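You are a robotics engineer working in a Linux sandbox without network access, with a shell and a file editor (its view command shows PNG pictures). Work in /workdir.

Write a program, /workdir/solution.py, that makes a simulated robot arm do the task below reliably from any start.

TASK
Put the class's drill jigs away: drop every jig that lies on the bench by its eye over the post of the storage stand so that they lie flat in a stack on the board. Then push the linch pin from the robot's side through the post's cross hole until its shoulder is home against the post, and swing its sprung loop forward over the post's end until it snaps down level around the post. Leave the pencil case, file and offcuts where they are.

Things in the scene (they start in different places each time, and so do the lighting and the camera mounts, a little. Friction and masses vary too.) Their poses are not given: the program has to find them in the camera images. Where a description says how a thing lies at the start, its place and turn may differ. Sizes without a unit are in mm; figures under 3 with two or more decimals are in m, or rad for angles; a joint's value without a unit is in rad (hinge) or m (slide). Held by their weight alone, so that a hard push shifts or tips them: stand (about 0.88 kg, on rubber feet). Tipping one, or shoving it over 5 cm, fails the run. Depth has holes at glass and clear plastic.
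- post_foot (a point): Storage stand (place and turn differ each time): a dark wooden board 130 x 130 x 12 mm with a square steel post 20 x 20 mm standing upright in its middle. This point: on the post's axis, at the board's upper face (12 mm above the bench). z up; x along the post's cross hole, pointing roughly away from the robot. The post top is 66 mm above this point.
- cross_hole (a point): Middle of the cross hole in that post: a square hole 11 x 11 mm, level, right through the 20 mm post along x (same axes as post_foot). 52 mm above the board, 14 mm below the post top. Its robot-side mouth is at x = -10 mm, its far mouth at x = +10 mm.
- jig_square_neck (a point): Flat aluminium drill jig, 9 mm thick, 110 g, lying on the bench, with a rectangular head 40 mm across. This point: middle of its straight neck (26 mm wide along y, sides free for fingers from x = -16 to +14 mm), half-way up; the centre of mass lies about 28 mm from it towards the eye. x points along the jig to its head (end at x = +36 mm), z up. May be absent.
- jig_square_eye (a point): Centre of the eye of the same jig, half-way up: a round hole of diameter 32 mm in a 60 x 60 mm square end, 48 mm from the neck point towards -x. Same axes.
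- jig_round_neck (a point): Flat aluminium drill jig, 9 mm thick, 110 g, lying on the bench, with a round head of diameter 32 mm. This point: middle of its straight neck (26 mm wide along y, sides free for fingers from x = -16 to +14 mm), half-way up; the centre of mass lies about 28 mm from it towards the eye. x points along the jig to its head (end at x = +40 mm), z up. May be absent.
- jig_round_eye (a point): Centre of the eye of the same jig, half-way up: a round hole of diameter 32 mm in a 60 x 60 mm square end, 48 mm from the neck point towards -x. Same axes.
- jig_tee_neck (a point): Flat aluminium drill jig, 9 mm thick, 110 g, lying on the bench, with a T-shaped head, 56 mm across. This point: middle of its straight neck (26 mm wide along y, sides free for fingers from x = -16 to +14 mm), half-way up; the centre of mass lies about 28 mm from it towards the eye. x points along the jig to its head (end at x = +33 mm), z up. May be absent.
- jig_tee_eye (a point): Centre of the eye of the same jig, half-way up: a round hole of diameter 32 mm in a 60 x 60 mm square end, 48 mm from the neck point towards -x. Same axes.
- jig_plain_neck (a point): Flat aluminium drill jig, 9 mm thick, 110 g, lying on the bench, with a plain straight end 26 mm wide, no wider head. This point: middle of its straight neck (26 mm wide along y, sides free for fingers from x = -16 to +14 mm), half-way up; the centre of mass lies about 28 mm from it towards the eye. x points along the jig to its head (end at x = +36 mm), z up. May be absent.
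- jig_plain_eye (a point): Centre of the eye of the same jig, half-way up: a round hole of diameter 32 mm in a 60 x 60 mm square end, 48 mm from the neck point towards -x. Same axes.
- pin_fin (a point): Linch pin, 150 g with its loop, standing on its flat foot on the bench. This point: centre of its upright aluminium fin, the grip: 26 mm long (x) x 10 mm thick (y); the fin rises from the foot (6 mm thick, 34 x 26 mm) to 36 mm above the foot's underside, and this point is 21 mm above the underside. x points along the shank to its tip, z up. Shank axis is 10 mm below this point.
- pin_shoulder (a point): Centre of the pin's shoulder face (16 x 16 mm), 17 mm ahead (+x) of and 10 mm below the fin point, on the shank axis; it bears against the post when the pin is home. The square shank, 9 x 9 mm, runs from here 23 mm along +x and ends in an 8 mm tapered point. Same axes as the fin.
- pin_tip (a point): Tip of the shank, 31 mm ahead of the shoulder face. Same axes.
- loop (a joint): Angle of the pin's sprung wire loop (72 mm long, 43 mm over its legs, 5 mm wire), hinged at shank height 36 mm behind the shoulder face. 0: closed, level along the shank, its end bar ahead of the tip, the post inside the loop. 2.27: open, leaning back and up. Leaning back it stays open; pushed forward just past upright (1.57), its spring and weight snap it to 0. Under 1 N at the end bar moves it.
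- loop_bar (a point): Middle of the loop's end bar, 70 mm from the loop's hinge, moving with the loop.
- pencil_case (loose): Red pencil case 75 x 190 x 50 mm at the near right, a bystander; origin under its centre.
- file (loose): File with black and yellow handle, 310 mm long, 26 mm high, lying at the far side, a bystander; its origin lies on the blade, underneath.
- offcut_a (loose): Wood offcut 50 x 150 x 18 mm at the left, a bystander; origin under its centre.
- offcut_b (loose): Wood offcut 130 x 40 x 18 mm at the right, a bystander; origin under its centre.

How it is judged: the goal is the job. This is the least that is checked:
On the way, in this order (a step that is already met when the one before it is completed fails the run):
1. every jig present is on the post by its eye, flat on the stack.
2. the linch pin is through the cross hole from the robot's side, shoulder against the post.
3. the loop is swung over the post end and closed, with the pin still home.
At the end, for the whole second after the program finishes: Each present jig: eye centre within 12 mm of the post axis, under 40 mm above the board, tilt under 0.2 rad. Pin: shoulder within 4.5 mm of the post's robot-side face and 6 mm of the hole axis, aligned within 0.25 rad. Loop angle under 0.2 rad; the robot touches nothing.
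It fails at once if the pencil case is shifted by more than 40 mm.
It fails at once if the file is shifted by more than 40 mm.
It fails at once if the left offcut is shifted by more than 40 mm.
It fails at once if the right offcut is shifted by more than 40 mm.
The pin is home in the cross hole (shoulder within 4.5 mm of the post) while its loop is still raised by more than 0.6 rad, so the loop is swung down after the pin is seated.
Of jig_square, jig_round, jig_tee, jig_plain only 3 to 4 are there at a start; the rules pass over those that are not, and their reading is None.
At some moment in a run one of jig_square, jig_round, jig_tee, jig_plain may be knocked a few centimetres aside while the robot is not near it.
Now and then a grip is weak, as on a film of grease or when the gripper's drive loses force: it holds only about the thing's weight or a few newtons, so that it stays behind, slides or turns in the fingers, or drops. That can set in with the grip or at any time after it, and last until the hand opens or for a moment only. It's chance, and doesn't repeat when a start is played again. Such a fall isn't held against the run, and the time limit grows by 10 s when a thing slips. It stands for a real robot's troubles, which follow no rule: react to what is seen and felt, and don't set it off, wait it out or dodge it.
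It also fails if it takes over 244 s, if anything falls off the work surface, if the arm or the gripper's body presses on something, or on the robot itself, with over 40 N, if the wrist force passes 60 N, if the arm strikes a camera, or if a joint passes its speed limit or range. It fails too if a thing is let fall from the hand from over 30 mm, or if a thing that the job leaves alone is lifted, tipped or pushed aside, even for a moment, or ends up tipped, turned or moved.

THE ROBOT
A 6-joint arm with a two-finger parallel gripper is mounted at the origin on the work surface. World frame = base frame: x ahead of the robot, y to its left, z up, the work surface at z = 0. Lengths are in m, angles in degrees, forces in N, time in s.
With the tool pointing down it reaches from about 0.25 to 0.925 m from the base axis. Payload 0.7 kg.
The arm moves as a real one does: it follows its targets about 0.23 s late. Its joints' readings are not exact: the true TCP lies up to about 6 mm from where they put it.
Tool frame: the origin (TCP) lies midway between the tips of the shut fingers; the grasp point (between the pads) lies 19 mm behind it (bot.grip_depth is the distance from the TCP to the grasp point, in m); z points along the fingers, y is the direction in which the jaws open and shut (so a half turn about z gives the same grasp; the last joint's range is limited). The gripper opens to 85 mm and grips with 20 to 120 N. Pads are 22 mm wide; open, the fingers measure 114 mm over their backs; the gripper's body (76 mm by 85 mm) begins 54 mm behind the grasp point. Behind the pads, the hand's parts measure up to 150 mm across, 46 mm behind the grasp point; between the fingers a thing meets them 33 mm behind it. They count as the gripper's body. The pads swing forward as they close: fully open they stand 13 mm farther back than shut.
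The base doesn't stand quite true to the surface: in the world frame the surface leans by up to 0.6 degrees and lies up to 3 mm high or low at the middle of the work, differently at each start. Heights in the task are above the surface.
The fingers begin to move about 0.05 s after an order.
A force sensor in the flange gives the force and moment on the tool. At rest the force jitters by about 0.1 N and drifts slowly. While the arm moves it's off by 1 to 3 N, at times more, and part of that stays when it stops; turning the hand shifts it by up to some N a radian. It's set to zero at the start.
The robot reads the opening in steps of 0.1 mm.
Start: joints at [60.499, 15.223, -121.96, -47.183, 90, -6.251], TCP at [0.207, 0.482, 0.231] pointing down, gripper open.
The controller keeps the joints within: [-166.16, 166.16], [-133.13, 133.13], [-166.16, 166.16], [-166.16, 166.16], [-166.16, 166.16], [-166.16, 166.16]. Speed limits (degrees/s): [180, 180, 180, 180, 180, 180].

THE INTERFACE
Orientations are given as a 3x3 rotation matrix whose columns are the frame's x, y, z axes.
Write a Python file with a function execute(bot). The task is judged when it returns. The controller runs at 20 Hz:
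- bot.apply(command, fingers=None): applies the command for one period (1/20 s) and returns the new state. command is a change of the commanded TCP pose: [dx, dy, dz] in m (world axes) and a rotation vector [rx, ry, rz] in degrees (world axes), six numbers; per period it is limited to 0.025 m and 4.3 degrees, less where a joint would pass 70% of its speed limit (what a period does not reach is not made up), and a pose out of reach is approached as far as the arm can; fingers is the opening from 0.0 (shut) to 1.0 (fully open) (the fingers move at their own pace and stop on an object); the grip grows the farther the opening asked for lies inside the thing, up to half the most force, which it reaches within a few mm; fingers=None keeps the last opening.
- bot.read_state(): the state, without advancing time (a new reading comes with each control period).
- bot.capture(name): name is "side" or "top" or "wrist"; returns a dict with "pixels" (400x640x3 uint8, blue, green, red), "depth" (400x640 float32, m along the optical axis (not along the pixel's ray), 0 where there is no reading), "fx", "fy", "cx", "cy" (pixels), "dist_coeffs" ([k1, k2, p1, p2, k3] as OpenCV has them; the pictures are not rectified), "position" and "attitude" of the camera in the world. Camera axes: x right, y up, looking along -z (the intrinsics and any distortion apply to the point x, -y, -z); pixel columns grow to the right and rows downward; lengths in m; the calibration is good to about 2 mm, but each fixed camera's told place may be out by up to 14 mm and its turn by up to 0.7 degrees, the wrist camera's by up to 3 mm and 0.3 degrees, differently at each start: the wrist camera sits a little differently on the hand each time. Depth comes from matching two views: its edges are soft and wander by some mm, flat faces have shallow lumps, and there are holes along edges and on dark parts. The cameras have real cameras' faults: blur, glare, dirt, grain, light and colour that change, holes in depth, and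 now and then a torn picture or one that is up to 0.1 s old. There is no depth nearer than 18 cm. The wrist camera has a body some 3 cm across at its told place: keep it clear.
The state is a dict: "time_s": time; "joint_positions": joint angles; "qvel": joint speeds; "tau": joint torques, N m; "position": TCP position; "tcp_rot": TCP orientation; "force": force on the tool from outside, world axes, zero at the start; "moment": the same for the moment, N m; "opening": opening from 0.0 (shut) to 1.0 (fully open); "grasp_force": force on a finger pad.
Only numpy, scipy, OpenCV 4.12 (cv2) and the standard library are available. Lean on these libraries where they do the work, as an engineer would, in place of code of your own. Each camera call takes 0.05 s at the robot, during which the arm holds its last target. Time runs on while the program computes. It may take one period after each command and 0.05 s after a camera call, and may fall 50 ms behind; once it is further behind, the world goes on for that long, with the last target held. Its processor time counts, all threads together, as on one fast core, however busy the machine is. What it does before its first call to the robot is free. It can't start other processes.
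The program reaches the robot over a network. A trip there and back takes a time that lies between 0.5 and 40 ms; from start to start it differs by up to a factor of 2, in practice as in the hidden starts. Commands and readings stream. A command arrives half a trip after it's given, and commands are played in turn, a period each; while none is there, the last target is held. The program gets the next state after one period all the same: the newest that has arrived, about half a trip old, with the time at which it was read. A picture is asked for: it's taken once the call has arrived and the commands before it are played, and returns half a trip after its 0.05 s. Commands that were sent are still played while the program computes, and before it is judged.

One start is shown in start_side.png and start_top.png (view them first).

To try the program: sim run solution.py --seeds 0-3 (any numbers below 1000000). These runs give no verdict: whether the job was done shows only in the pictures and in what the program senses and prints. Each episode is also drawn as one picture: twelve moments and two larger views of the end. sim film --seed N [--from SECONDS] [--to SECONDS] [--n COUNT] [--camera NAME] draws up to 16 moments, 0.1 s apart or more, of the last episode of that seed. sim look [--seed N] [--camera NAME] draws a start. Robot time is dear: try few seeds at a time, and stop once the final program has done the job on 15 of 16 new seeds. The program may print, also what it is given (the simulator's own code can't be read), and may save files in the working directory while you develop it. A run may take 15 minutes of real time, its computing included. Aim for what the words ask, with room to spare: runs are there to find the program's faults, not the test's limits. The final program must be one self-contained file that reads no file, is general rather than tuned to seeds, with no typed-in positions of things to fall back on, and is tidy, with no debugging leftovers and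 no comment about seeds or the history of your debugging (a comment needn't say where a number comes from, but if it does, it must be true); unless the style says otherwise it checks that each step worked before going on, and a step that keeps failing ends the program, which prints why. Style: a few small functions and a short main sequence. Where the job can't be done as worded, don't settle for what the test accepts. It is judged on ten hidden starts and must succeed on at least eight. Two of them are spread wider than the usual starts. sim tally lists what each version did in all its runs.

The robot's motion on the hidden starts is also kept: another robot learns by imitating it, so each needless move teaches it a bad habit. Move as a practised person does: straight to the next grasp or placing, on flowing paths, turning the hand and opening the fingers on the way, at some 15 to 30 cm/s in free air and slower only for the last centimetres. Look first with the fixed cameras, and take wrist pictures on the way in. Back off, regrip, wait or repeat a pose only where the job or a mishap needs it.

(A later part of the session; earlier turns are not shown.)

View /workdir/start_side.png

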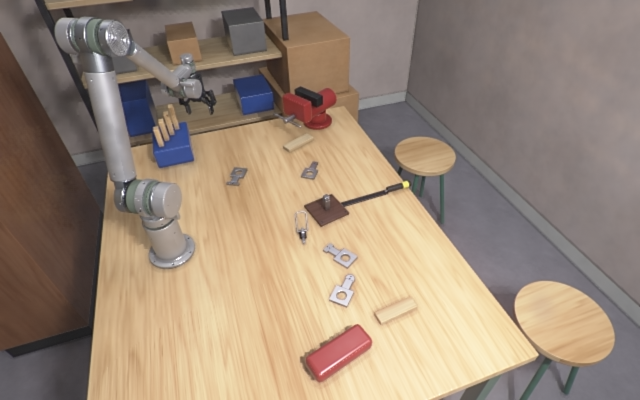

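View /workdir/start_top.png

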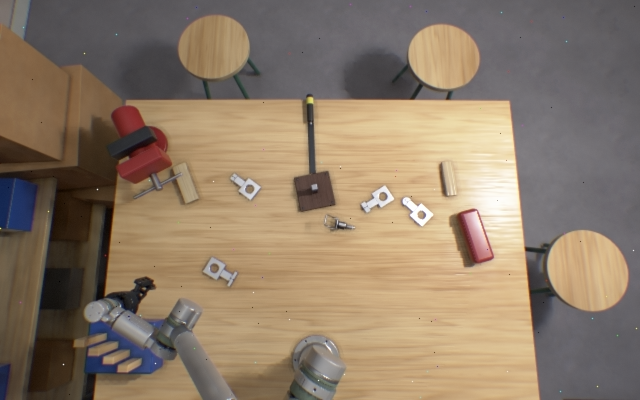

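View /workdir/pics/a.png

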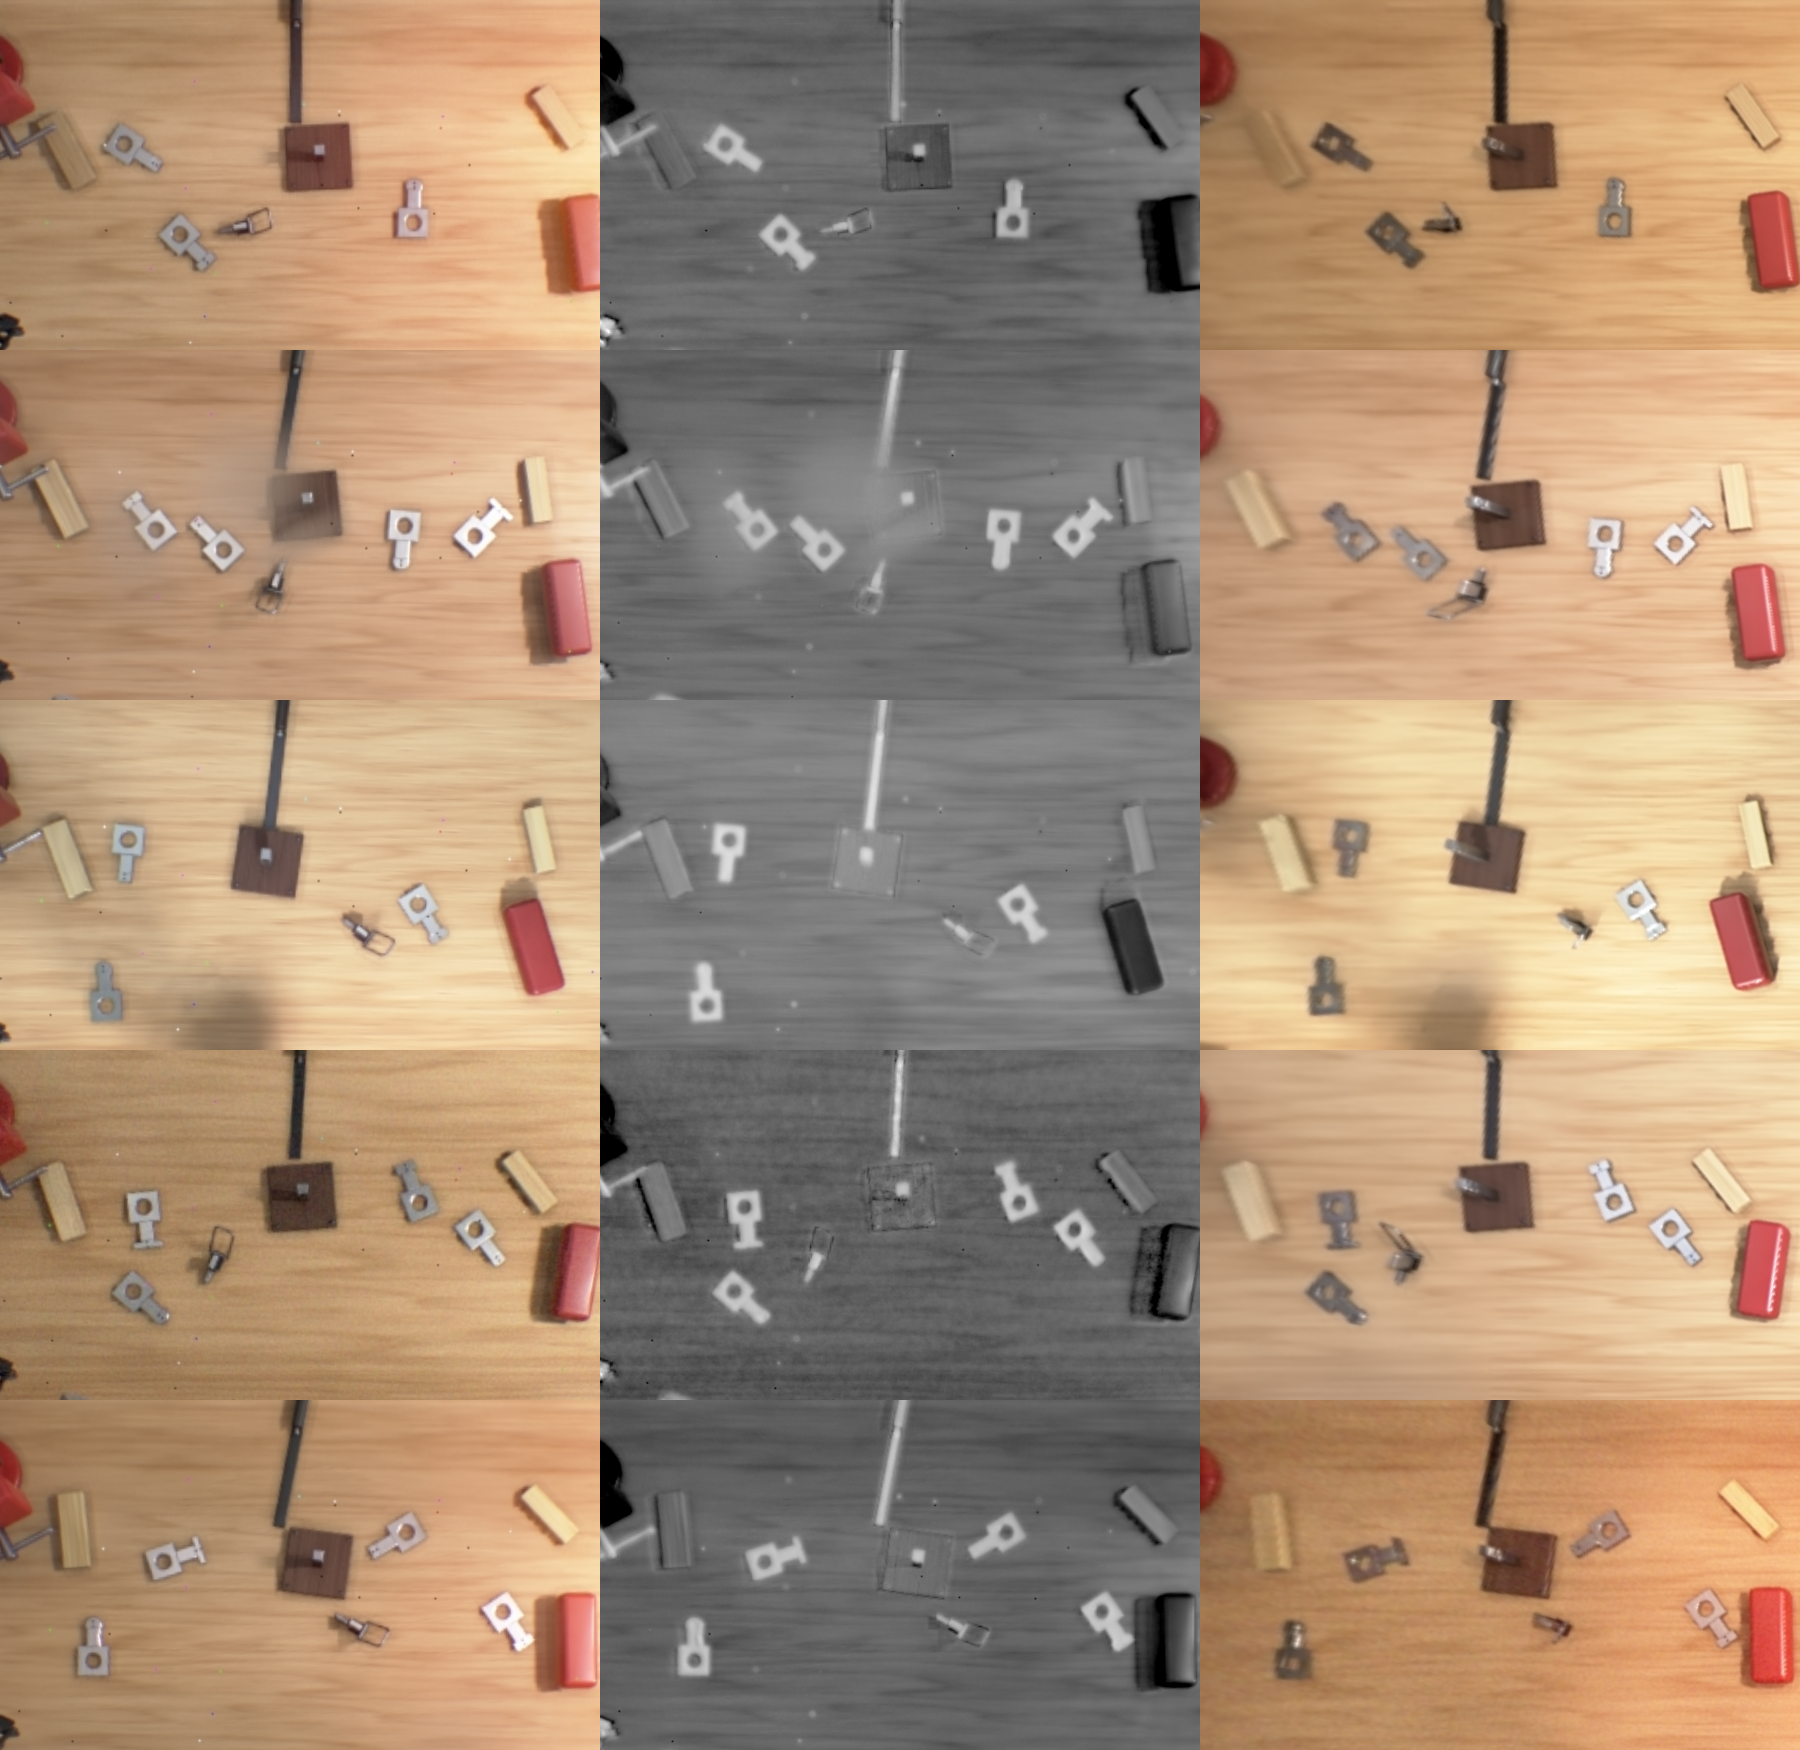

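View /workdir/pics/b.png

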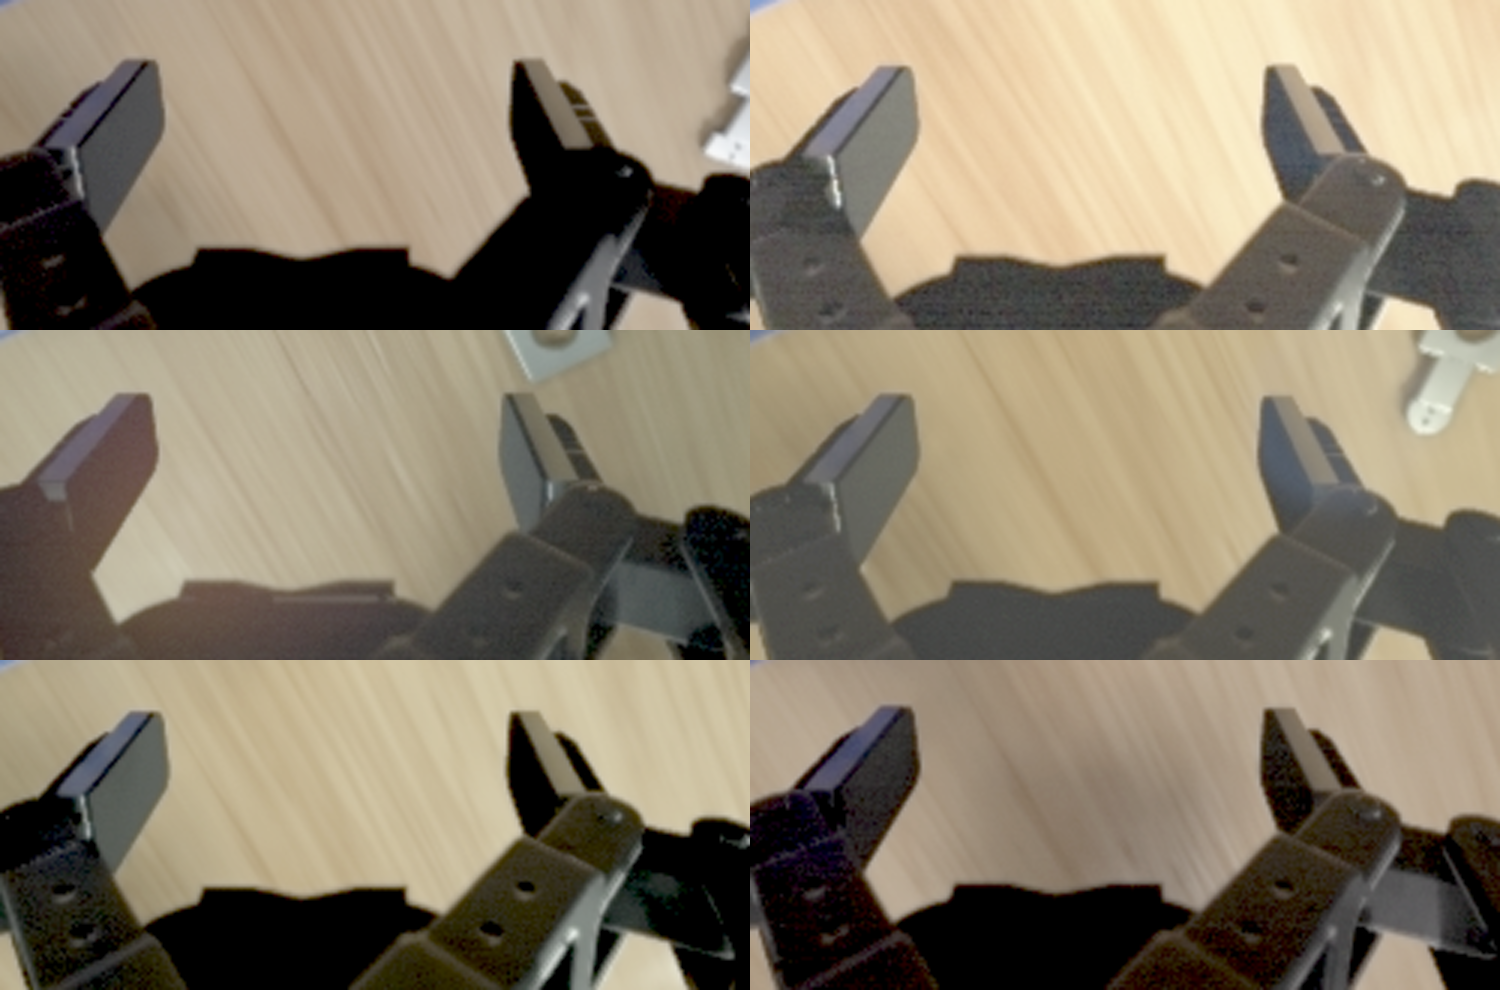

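```bash
cd /workdir; cat > probe2.py <<'E'
import numpy as np, pickle
from scipy.spatial.transform import Rotation as Rot
def down(y):
    c,s=np.cos(np.radians(y)),np.sin(np.radians(y)); return np.array([[c,s,0],[s,-c,0],[0,0,-1]])
def execute(bot):
    s=bot.read_state(); T={'p':s['position'].copy(),'R':s['tcp_rot'].copy()}; log=[]; caps=[]
    def step(p,R,f=None):
        st=bot.apply(np.r_[p-T['p'],Rot.from_matrix(R@T['R'].T).as_rotvec(degrees=True)],f); T['p']=p;T['R']=R; log.append((p,R,st)); return st
    def go(p,y,f=None,v=.25):
        p=np.array(p);p0,R0=T['p'],T['R']; rv=Rot.from_matrix(down(y)@R0.T).as_rotvec()
        n=int(max(np.linalg.norm(p-p0)/v*1.5*20,np.degrees(np.linalg.norm(rv))/3.5*1.5,6))
        for i in range(1,n+1):
            u=i/n;u=u*u*(3-2*u); step(p0+u*(p-p0),Rot.from_rotvec(u*rv).as_matrix()@R0,f)
        for i in range(14): step(T['p'],T['R'])
    def cap(tag):
        c=bot.capture('wrist'); c['s']=bot.read_state(); c['tag']=tag; caps.append(c)
    def touch():
        f0=log[-1][2]['force'][2]
        for i in range(150):
            st=step(T['p']-[0,0,.0004],T['R'])
            if st['force'][2]-f0>4: break
        for i in range(10): st=step(T['p'],T['R'])
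        print('touch',T['p'],st['position'],st['force'])
    cap('start')
    go([.434,.046,.18],-15,.6);cap('pin18')
    go([.434,.046,.10],-15);cap('pin10')
    go([.434,.046,.07],-15);cap('pin07')
    go([.434,.046,.12],-15)
    go([.434,.046,.12],75);cap('pinside')
    go([.50,-.014,.12],0);cap('stand back')
    go([.546,-.014,.12],0);cap('stand12')
    go([.546,-.014,.095],0);cap('stand095')
    go([.594,-.062,.12],90);cap('stand90')
    go([.504,-.204,.12],-5);cap('jig12')
    go([.504,-.204,.06],-5);cap('jig06')
    go([.45,-.12,.06],-5,0);cap('shut')
    go([.45,-.12,.015],-5,0);touch();cap('touch')
    go([.45,-.12,.15],-5,0);cap('shut15')
    pickle.dump((caps,log),open('d/p2.pkl','wb'))
E
sim run probe2.py --seeds 1
cat > v3.py <<'E'
import pickle,cv2,numpy as np
caps,log=pickle.load(open('d/p2.pkl','rb'))
def cloud(c):
    h,w=c['depth'].shape
    u,v=np.meshgrid(np.arange(w),np.arange(h))
    r=np.stack([(u-c['cx'])/c['fx'],-(v-c['cy'])/c['fy'],-np.ones((h,w))],-1)@c['attitude'].T
    return c['position']+r*c['depth'][...,None]
T=[]
for c in caps:
    P=cloud(c); m=(c['depth']>0)&(abs(P[...,2])<.008)&(np.linalg.norm(P[...,:2]-c['s']['position'][:2],axis=-1)<.2)
    Q=P[m]-[*c['s']['position'][:2],0]
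    if len(Q)>100:
      A=np.c_[Q[:,:2],np.ones(len(Q))];k=np.ones(len(Q),bool)
      for i in range(5):
        co=np.linalg.lstsq(A[k],Q[k,2],rcond=None)[0]; r=Q[:,2]-A@co; k=abs(r)<2.5*r[k].std()
      print(c['tag'],c['s']['position'].round(4),(co*1000).round(2),r[k].std(),c['s']['opening'], (c['s']['tcp_rot'].T@(c['position']-c['s']['position'])).round(5))
    im=cv2.applyColorMap(np.clip((P[...,2]+.01)/.09*255,0,255).astype(np.uint8),cv2.COLORMAP_TURBO); im[c['depth']==0]=0
    T.append(cv2.resize(np.vstack([c['pixels'][90:310,210:440],im[90:310,210:440]]),None,fx=2,fy=2,interpolation=cv2.INTER_CUBIC))
print(caps[1]['s']['tcp_rot'].T@caps[1]['attitude'])
cv2.imwrite('pics/a.png',np.vstack([np.hstack(T[1:5]),np.hstack(T[5:9])]))
cv2.imwrite('pics/b.png',np.hstack(T[9:13]))
for p,R,s in log[:60:2]: print(round(s['time_s'],3),(p*1000).round(1),((s['position']-p)*1000).round(2),s['force'].round(1),round(s['opening'],3))
for p,R,s in log[-65:-25]: print(round(s['time_s'],3),(p*1000).round(1),((s['position']-p)*1000).round(2),s['force'].round(1),s['moment'].round(2))
E
python3 v3.py
```

View /workdir/pics/a.png

View /workdir/pics/b.png

```text
seed 1: ran (26.85 s, 0.05 s of it while the program computed)
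  peaks (forces smoothed over 0.04 s; joint_speed as a share of its limit): {'wrist_N': 55.82, 'joint_speed': 0.39}
  printed:
    touch [ 0.45   -0.12    0.0122] [ 0.45724994 -0.12161146  0.02358393] [-10.95703381   4.20698465  55.74937025]
seed 1 drawn, picture: /workdir/pics/film_7_1.png
1 run
start [0.2071 0.4821 0.2308] [-14.52 -12.57  -1.17] 0.0010877638041438362 0.9998360655737705 [ 0.07743  0.01026 -0.14238]
pin18 [0.4341 0.0464 0.1805] [-5.72 -1.06 -2.03] 0.0016241556693849563 0.599367681498829 [ 0.0774   0.01021 -0.1424 ]
pin10 [0.4346 0.0463 0.101 ] [ 7.34 -0.91 -2.03] 0.0038433147781691346 0.599367681498829 [ 0.0775   0.01024 -0.14253]
pin07 [0.4342 0.0463 0.0707] [-21.02  -0.27  -2.27] 0.0006840455532188414 0.599367681498829 [ 0.07744  0.01025 -0.14247]
pinside [0.4343 0.0463 0.1207] [-21.17  -3.62  -2.4 ] 0.0007803454235428713 0.599367681498829 [ 0.07743  0.01027 -0.14238]
stand back [ 0.5002 -0.0137  0.1206] [-17.16   3.1   -2.98] 0.0009795441732203963 0.599367681498829 [ 0.07742  0.01024 -0.14243]
stand12 [ 0.5461 -0.0138  0.1206] [-20.45   0.46  -3.75] 0.0007521713589210033 0.599367681498829 [ 0.07738  0.01034 -0.14239]
stand095 [ 0.5463 -0.0137  0.0957] [-20.44   0.4   -3.75] 0.0007030637381924122 0.599367681498829 [ 0.07746  0.01026 -0.14245]
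stand90 [ 0.594  -0.0617  0.1202] [-19.75  -1.76  -4.35] 0.0007655709822946162 0.599367681498829 [ 0.07748  0.01024 -0.14223]
jig12 [ 0.5043 -0.2037  0.1205] [-20.29   4.39  -3.29] 0.0007562492023338641 0.599367681498829 [ 0.07746  0.01024 -0.1424 ]
jig06 [ 0.5043 -0.2038  0.061 ] [-20.89   4.45  -3.22] 0.0006686013490315177 0.599367681498829 [ 0.07745  0.01026 -0.14255]
shut [ 0.4502 -0.1199  0.0604] [-21.23   3.27  -2.45] 0.0006682925340026421 0.0 [ 0.07745  0.01035 -0.14236]
touch [ 0.4573 -0.1216  0.0236] [-21.62   2.86  -2.64] 0.0005790512341294379 -0.0 [ 0.07743  0.01026 -0.14238]
shut15 [ 0.4501 -0.1187  0.1501] [-21.     3.35  -2.52] 0.0008410649506242801 0.0 [ 0.07739  0.01025 -0.14224]
[[ 1.78678331e-04  9.54127903e-01  2.99399254e-01]
 [ 9.99999982e-01 -1.51888505e-04 -1.12750005e-04]
 [-6.21026207e-05  2.99399269e-01 -9.54127913e-01]]
0.108 [207.3 481.7 230.7] [-0.2   0.37  0.05] [ 0.2 -0.1  0. ] 1.0
0.208 [208.8 478.8 230.4] [-1.7   3.26  0.38] [-0.1  0.  -0.1] 0.87
0.308 [211.7 473.2 229.8] [-4.61  8.86  1.03] [-0.   0.3 -0. ] 0.706
0.408 [215.9 465.1 228.8] [-7.89 14.87  1.09] [-0.4  0.8  0.4] 0.601
0.508 [221.3 454.7 227.6] [-10.57  19.85   1.59] [-0.4  1.1  0.7] 0.599
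0.608 [227.8 442.3 226.2] [-12.78  24.62   2.62] [-0.   0.8 -0.3] 0.599
0.708 [235.3 427.9 224.5] [-14.81  29.07   3.52] [-0.8  0.5 -0.9] 0.599
0.808 [243.6 411.9 222.6] [-16.73  33.18   4.23] [-0.7  0.3  0.3] 0.599
0.908 [252.7 394.3 220.6] [-18.5   36.91   4.77] [-0.8  1.  -0.3] 0.599
1.008 [262.5 375.5 218.4] [-20.1   40.26   5.21] [-1.6 -0.5  0.3] 0.599
1.108 [272.9 355.7 216.1] [-21.52  43.21   5.59] [-1.9  0.3 -0.4] 0.599
1.208 [283.6 334.9 213.7] [-22.72  45.71   5.91] [-1.4 -0.  -0.7] 0.599
1.308 [294.8 313.5 211.2] [-23.69  47.73   6.16] [-2.2  0.2  1. ] 0.599
1.408 [306.2 291.7 208.6] [-24.43  49.29   6.37] [-1.6 -0.2 -0.3] 0.599
1.508 [317.7 269.6 206. ] [-24.95  50.38   6.51] [-2.6 -0.2  0.2] 0.599
1.608 [329.2 247.4 203.5] [-25.24  50.99   6.6 ] [-3.4  1.  -0.9] 0.599
1.708 [340.6 225.4 200.9] [-25.3   51.15   6.63] [-3.7 -0.9 -0.5] 0.599
1.808 [351.9 203.8 198.4] [-25.14  50.82   6.61] [-4.   0.3  0.6] 0.599
1.908 [362.9 182.7 195.9] [-24.74  50.02   6.77] [-3.4 -0.1  0.7] 0.599
2.008 [373.5 162.4 193.6] [-23.98  48.8    7.95] [-4.  -0.5 -0.7] 0.599
2.108 [383.5 143.  191.3] [-22.91  47.12   9.04] [-4.8 -0.   0. ] 0.599
2.208 [393.  124.8 189.2] [-21.81  44.85   8.99] [-4.   0.7 -0.3] 0.599
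2.308 [401.7 108.  187.2] [-20.74  42.03   8.53] [-4.4 -0.   0.6] 0.599
2.408 [409.7  92.8 185.4] [-20.69  38.48   7.19] [-5.3 -0.1  0.4] 0.599
2.508 [416.7  79.3 183.9] [-20.89  34.53   5.49] [-6.1  0.9  0. ] 0.599
2.608 [422.6  67.9 182.5] [-18.91  30.44   5.01] [-6.   0.5  0.6] 0.599
2.708 [427.4  58.6 181.5] [-16.59  25.85   4.52] [-5.9 -0.1  0.3] 0.599
2.808 [431.   51.7 180.7] [-13.76  20.8    3.95] [-6.3  0.3  0.7] 0.599
2.908 [433.2  47.5 180.2] [-9.65 15.39  3.19] [-6.5  0.3 -0.1] 0.599
3.008 [434.  46. 180.] [-5.75  9.48  2.05] [-6.8  0.8  0.1] 0.599
22.175 [ 450.  -120.    37.5] [ 0.58  0.04 23.36] [-6.   0.2 -0.6] [ 0.01  0.05 -0.05]
22.225 [ 450.  -120.    26.7] [ 1.66 -0.35 34.17] [-5.4 -0.2  1.3] [ 0.    0.04 -0.04]
22.275 [ 450.  -120.    18.3] [ 2.52 -0.65 39.58] [-5.  -0.2  1.8] [ 0.    0.01 -0.06]
22.325 [ 450. -120.   15.] [ 2.82 -0.76 37.01] [-5.5  0.2  0.7] [-0.01  0.03 -0.02]
22.375 [ 450. -120.   15.] [ 2.72 -0.71 29.35] [-5.7 -0.5  0.7] [ 0.    0.03 -0.06]
22.425 [ 450. -120.   15.] [ 2.13 -0.49 21.41] [-5.4 -0.2 -0.5] [ 0.02  0.02 -0.04]
22.475 [ 450. -120.   15.] [ 1.56 -0.22 14.91] [-4.3  1.2  1.9] [ 0.17 -0.06 -0.06]
22.525 [ 450. -120.   15.] [ 1.74 -0.18 10.91] [-7.6  6.4 31.5] [ 0.92  0.39 -0.04]
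22.575 [ 450. -120.   15.] [ 3.81 -0.77 10.48] [-7.8  7.8 35.7] [ 0.88  0.32 -0.03]
22.625 [ 450. -120.   15.] [ 4.79 -0.88 10.18] [-7.7  7.9 39.5] [ 1.    0.14 -0.02]
22.675 [ 450. -120.   15.] [ 5.41 -0.83 10.  ] [-6.5  8.5 40.8] [ 1.03 -0.02 -0.01]
22.725 [ 450. -120.   15.] [ 5.8  -0.78  9.87] [-5.6  8.6 41.1] [ 1.04 -0.16 -0.01]
22.775 [ 450. -120.   15.] [ 6.06 -0.76  9.79] [-4.9  8.7 41.4] [ 1.07 -0.27  0.  ]
22.825 [ 450. -120.   15.] [ 6.22 -0.74  9.72] [-4.6  8.5 41.4] [ 1.06 -0.36  0.01]
22.875 [ 450. -120.   15.] [ 6.32 -0.73  9.68] [-4.2  8.6 41.6] [ 1.04 -0.43  0.02]
22.925 [ 450. -120.   15.] [ 6.38 -0.73  9.65] [-3.9  8.4 41.4] [ 1.03 -0.49  0.03]
22.975 [ 450. -120.   15.] [ 6.41 -0.73  9.63] [-3.9  8.4 41.1] [ 1.01 -0.52  0.04]
23.025 [ 450. -120.   15.] [ 6.44 -0.73  9.61] [-3.9  8.4 41.4] [ 1.01 -0.54  0.01]
23.075 [ 450.  -120.    14.6] [ 6.45 -0.73 10.  ] [-3.7  8.7 41.4] [ 1.01 -0.56  0.03]
23.125 [ 450.  -120.    14.2] [ 6.46 -0.74 10.4 ] [-3.8  8.4 41.3] [ 1.01 -0.57  0.03]
23.175 [ 450.  -120.    13.8] [ 6.5  -0.75 10.77] [-3.4  8.5 41.4] [ 0.98 -0.62  0.03]
23.225 [ 450.  -120.    13.4] [ 6.57 -0.77 11.1 ] [-2.7  8.3 41.6] [ 0.99 -0.72  0.04]
23.275 [ 450. -120.   13.] [ 6.64 -0.81 11.35] [-1.8  7.6 40.4] [ 0.86 -0.93  0.05]
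23.325 [ 450.  -120.    12.6] [ 6.44 -1.02 11.4 ] [-6.3  2.6 43.4] [-0.1  -0.12 -0.03]
23.375 [ 450.  -120.    12.2] [ 6.53 -1.18 11.68] [-7.4  2.7 46.2] [-0.09  0.08 -0.04]
23.425 [ 450.  -120.    12.2] [ 6.69 -1.28 11.6 ] [-8.2  3.2 48.6] [-0.07  0.23 -0.05]
23.475 [ 450.  -120.    12.2] [ 6.85 -1.37 11.53] [-9.1  3.5 51. ] [-0.06  0.4  -0.06]
23.525 [ 450.  -120.    12.2] [ 6.98 -1.46 11.47] [-9.9  3.8 53. ] [-0.05  0.5  -0.06]
23.575 [ 450.  -120.    12.2] [ 7.08 -1.51 11.43] [-10.2   3.9  54.2] [-0.03  0.6  -0.07]
23.625 [ 450.  -120.    12.2] [ 7.15 -1.55 11.41] [-10.6   3.8  54.9] [-0.04  0.63 -0.08]
23.675 [ 450.  -120.    12.2] [ 7.18 -1.57 11.39] [-11.    4.   55.2] [-0.04  0.68 -0.08]
23.725 [ 450.  -120.    12.2] [ 7.22 -1.59 11.4 ] [-11.    4.1  55.2] [-0.04  0.69 -0.07]
23.775 [ 450.  -120.    12.2] [ 7.23 -1.6  11.39] [-11.    4.2  55.6] [-0.03  0.7  -0.08]
23.825 [ 450.  -120.    12.2] [ 7.24 -1.61 11.38] [-10.7   3.9  55.6] [-0.04  0.71 -0.08]
23.875 [ 450.  -120.    12.2] [ 7.25 -1.61 11.38] [-11.    4.2  55.7] [-0.04  0.71 -0.09]
23.992 [ 450.  -120.    13.7] [ 7.26 -1.61  9.83] [-11.1   4.2  55.6] [-0.03  0.71 -0.09]
24.042 [ 450.  -120.    18.1] [ 7.25 -1.61  5.46] [-11.1   4.2  55.7] [-0.04  0.71 -0.1 ]
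24.092 [ 450.  -120.    24.9] [ 7.25 -1.62 -1.34] [-10.9   4.2  55.7] [-0.02  0.7  -0.11]
24.142 [ 450.  -120.    33.7] [  7.22  -1.6  -10.07] [-10.    4.   51.3] [-0.04  0.53 -0.08]
24.192 [ 450.  -120.    44.2] [  6.37  -1.2  -20.11] [-3.1  2.4 36. ] [-0.05 -0.6   0.01]
```

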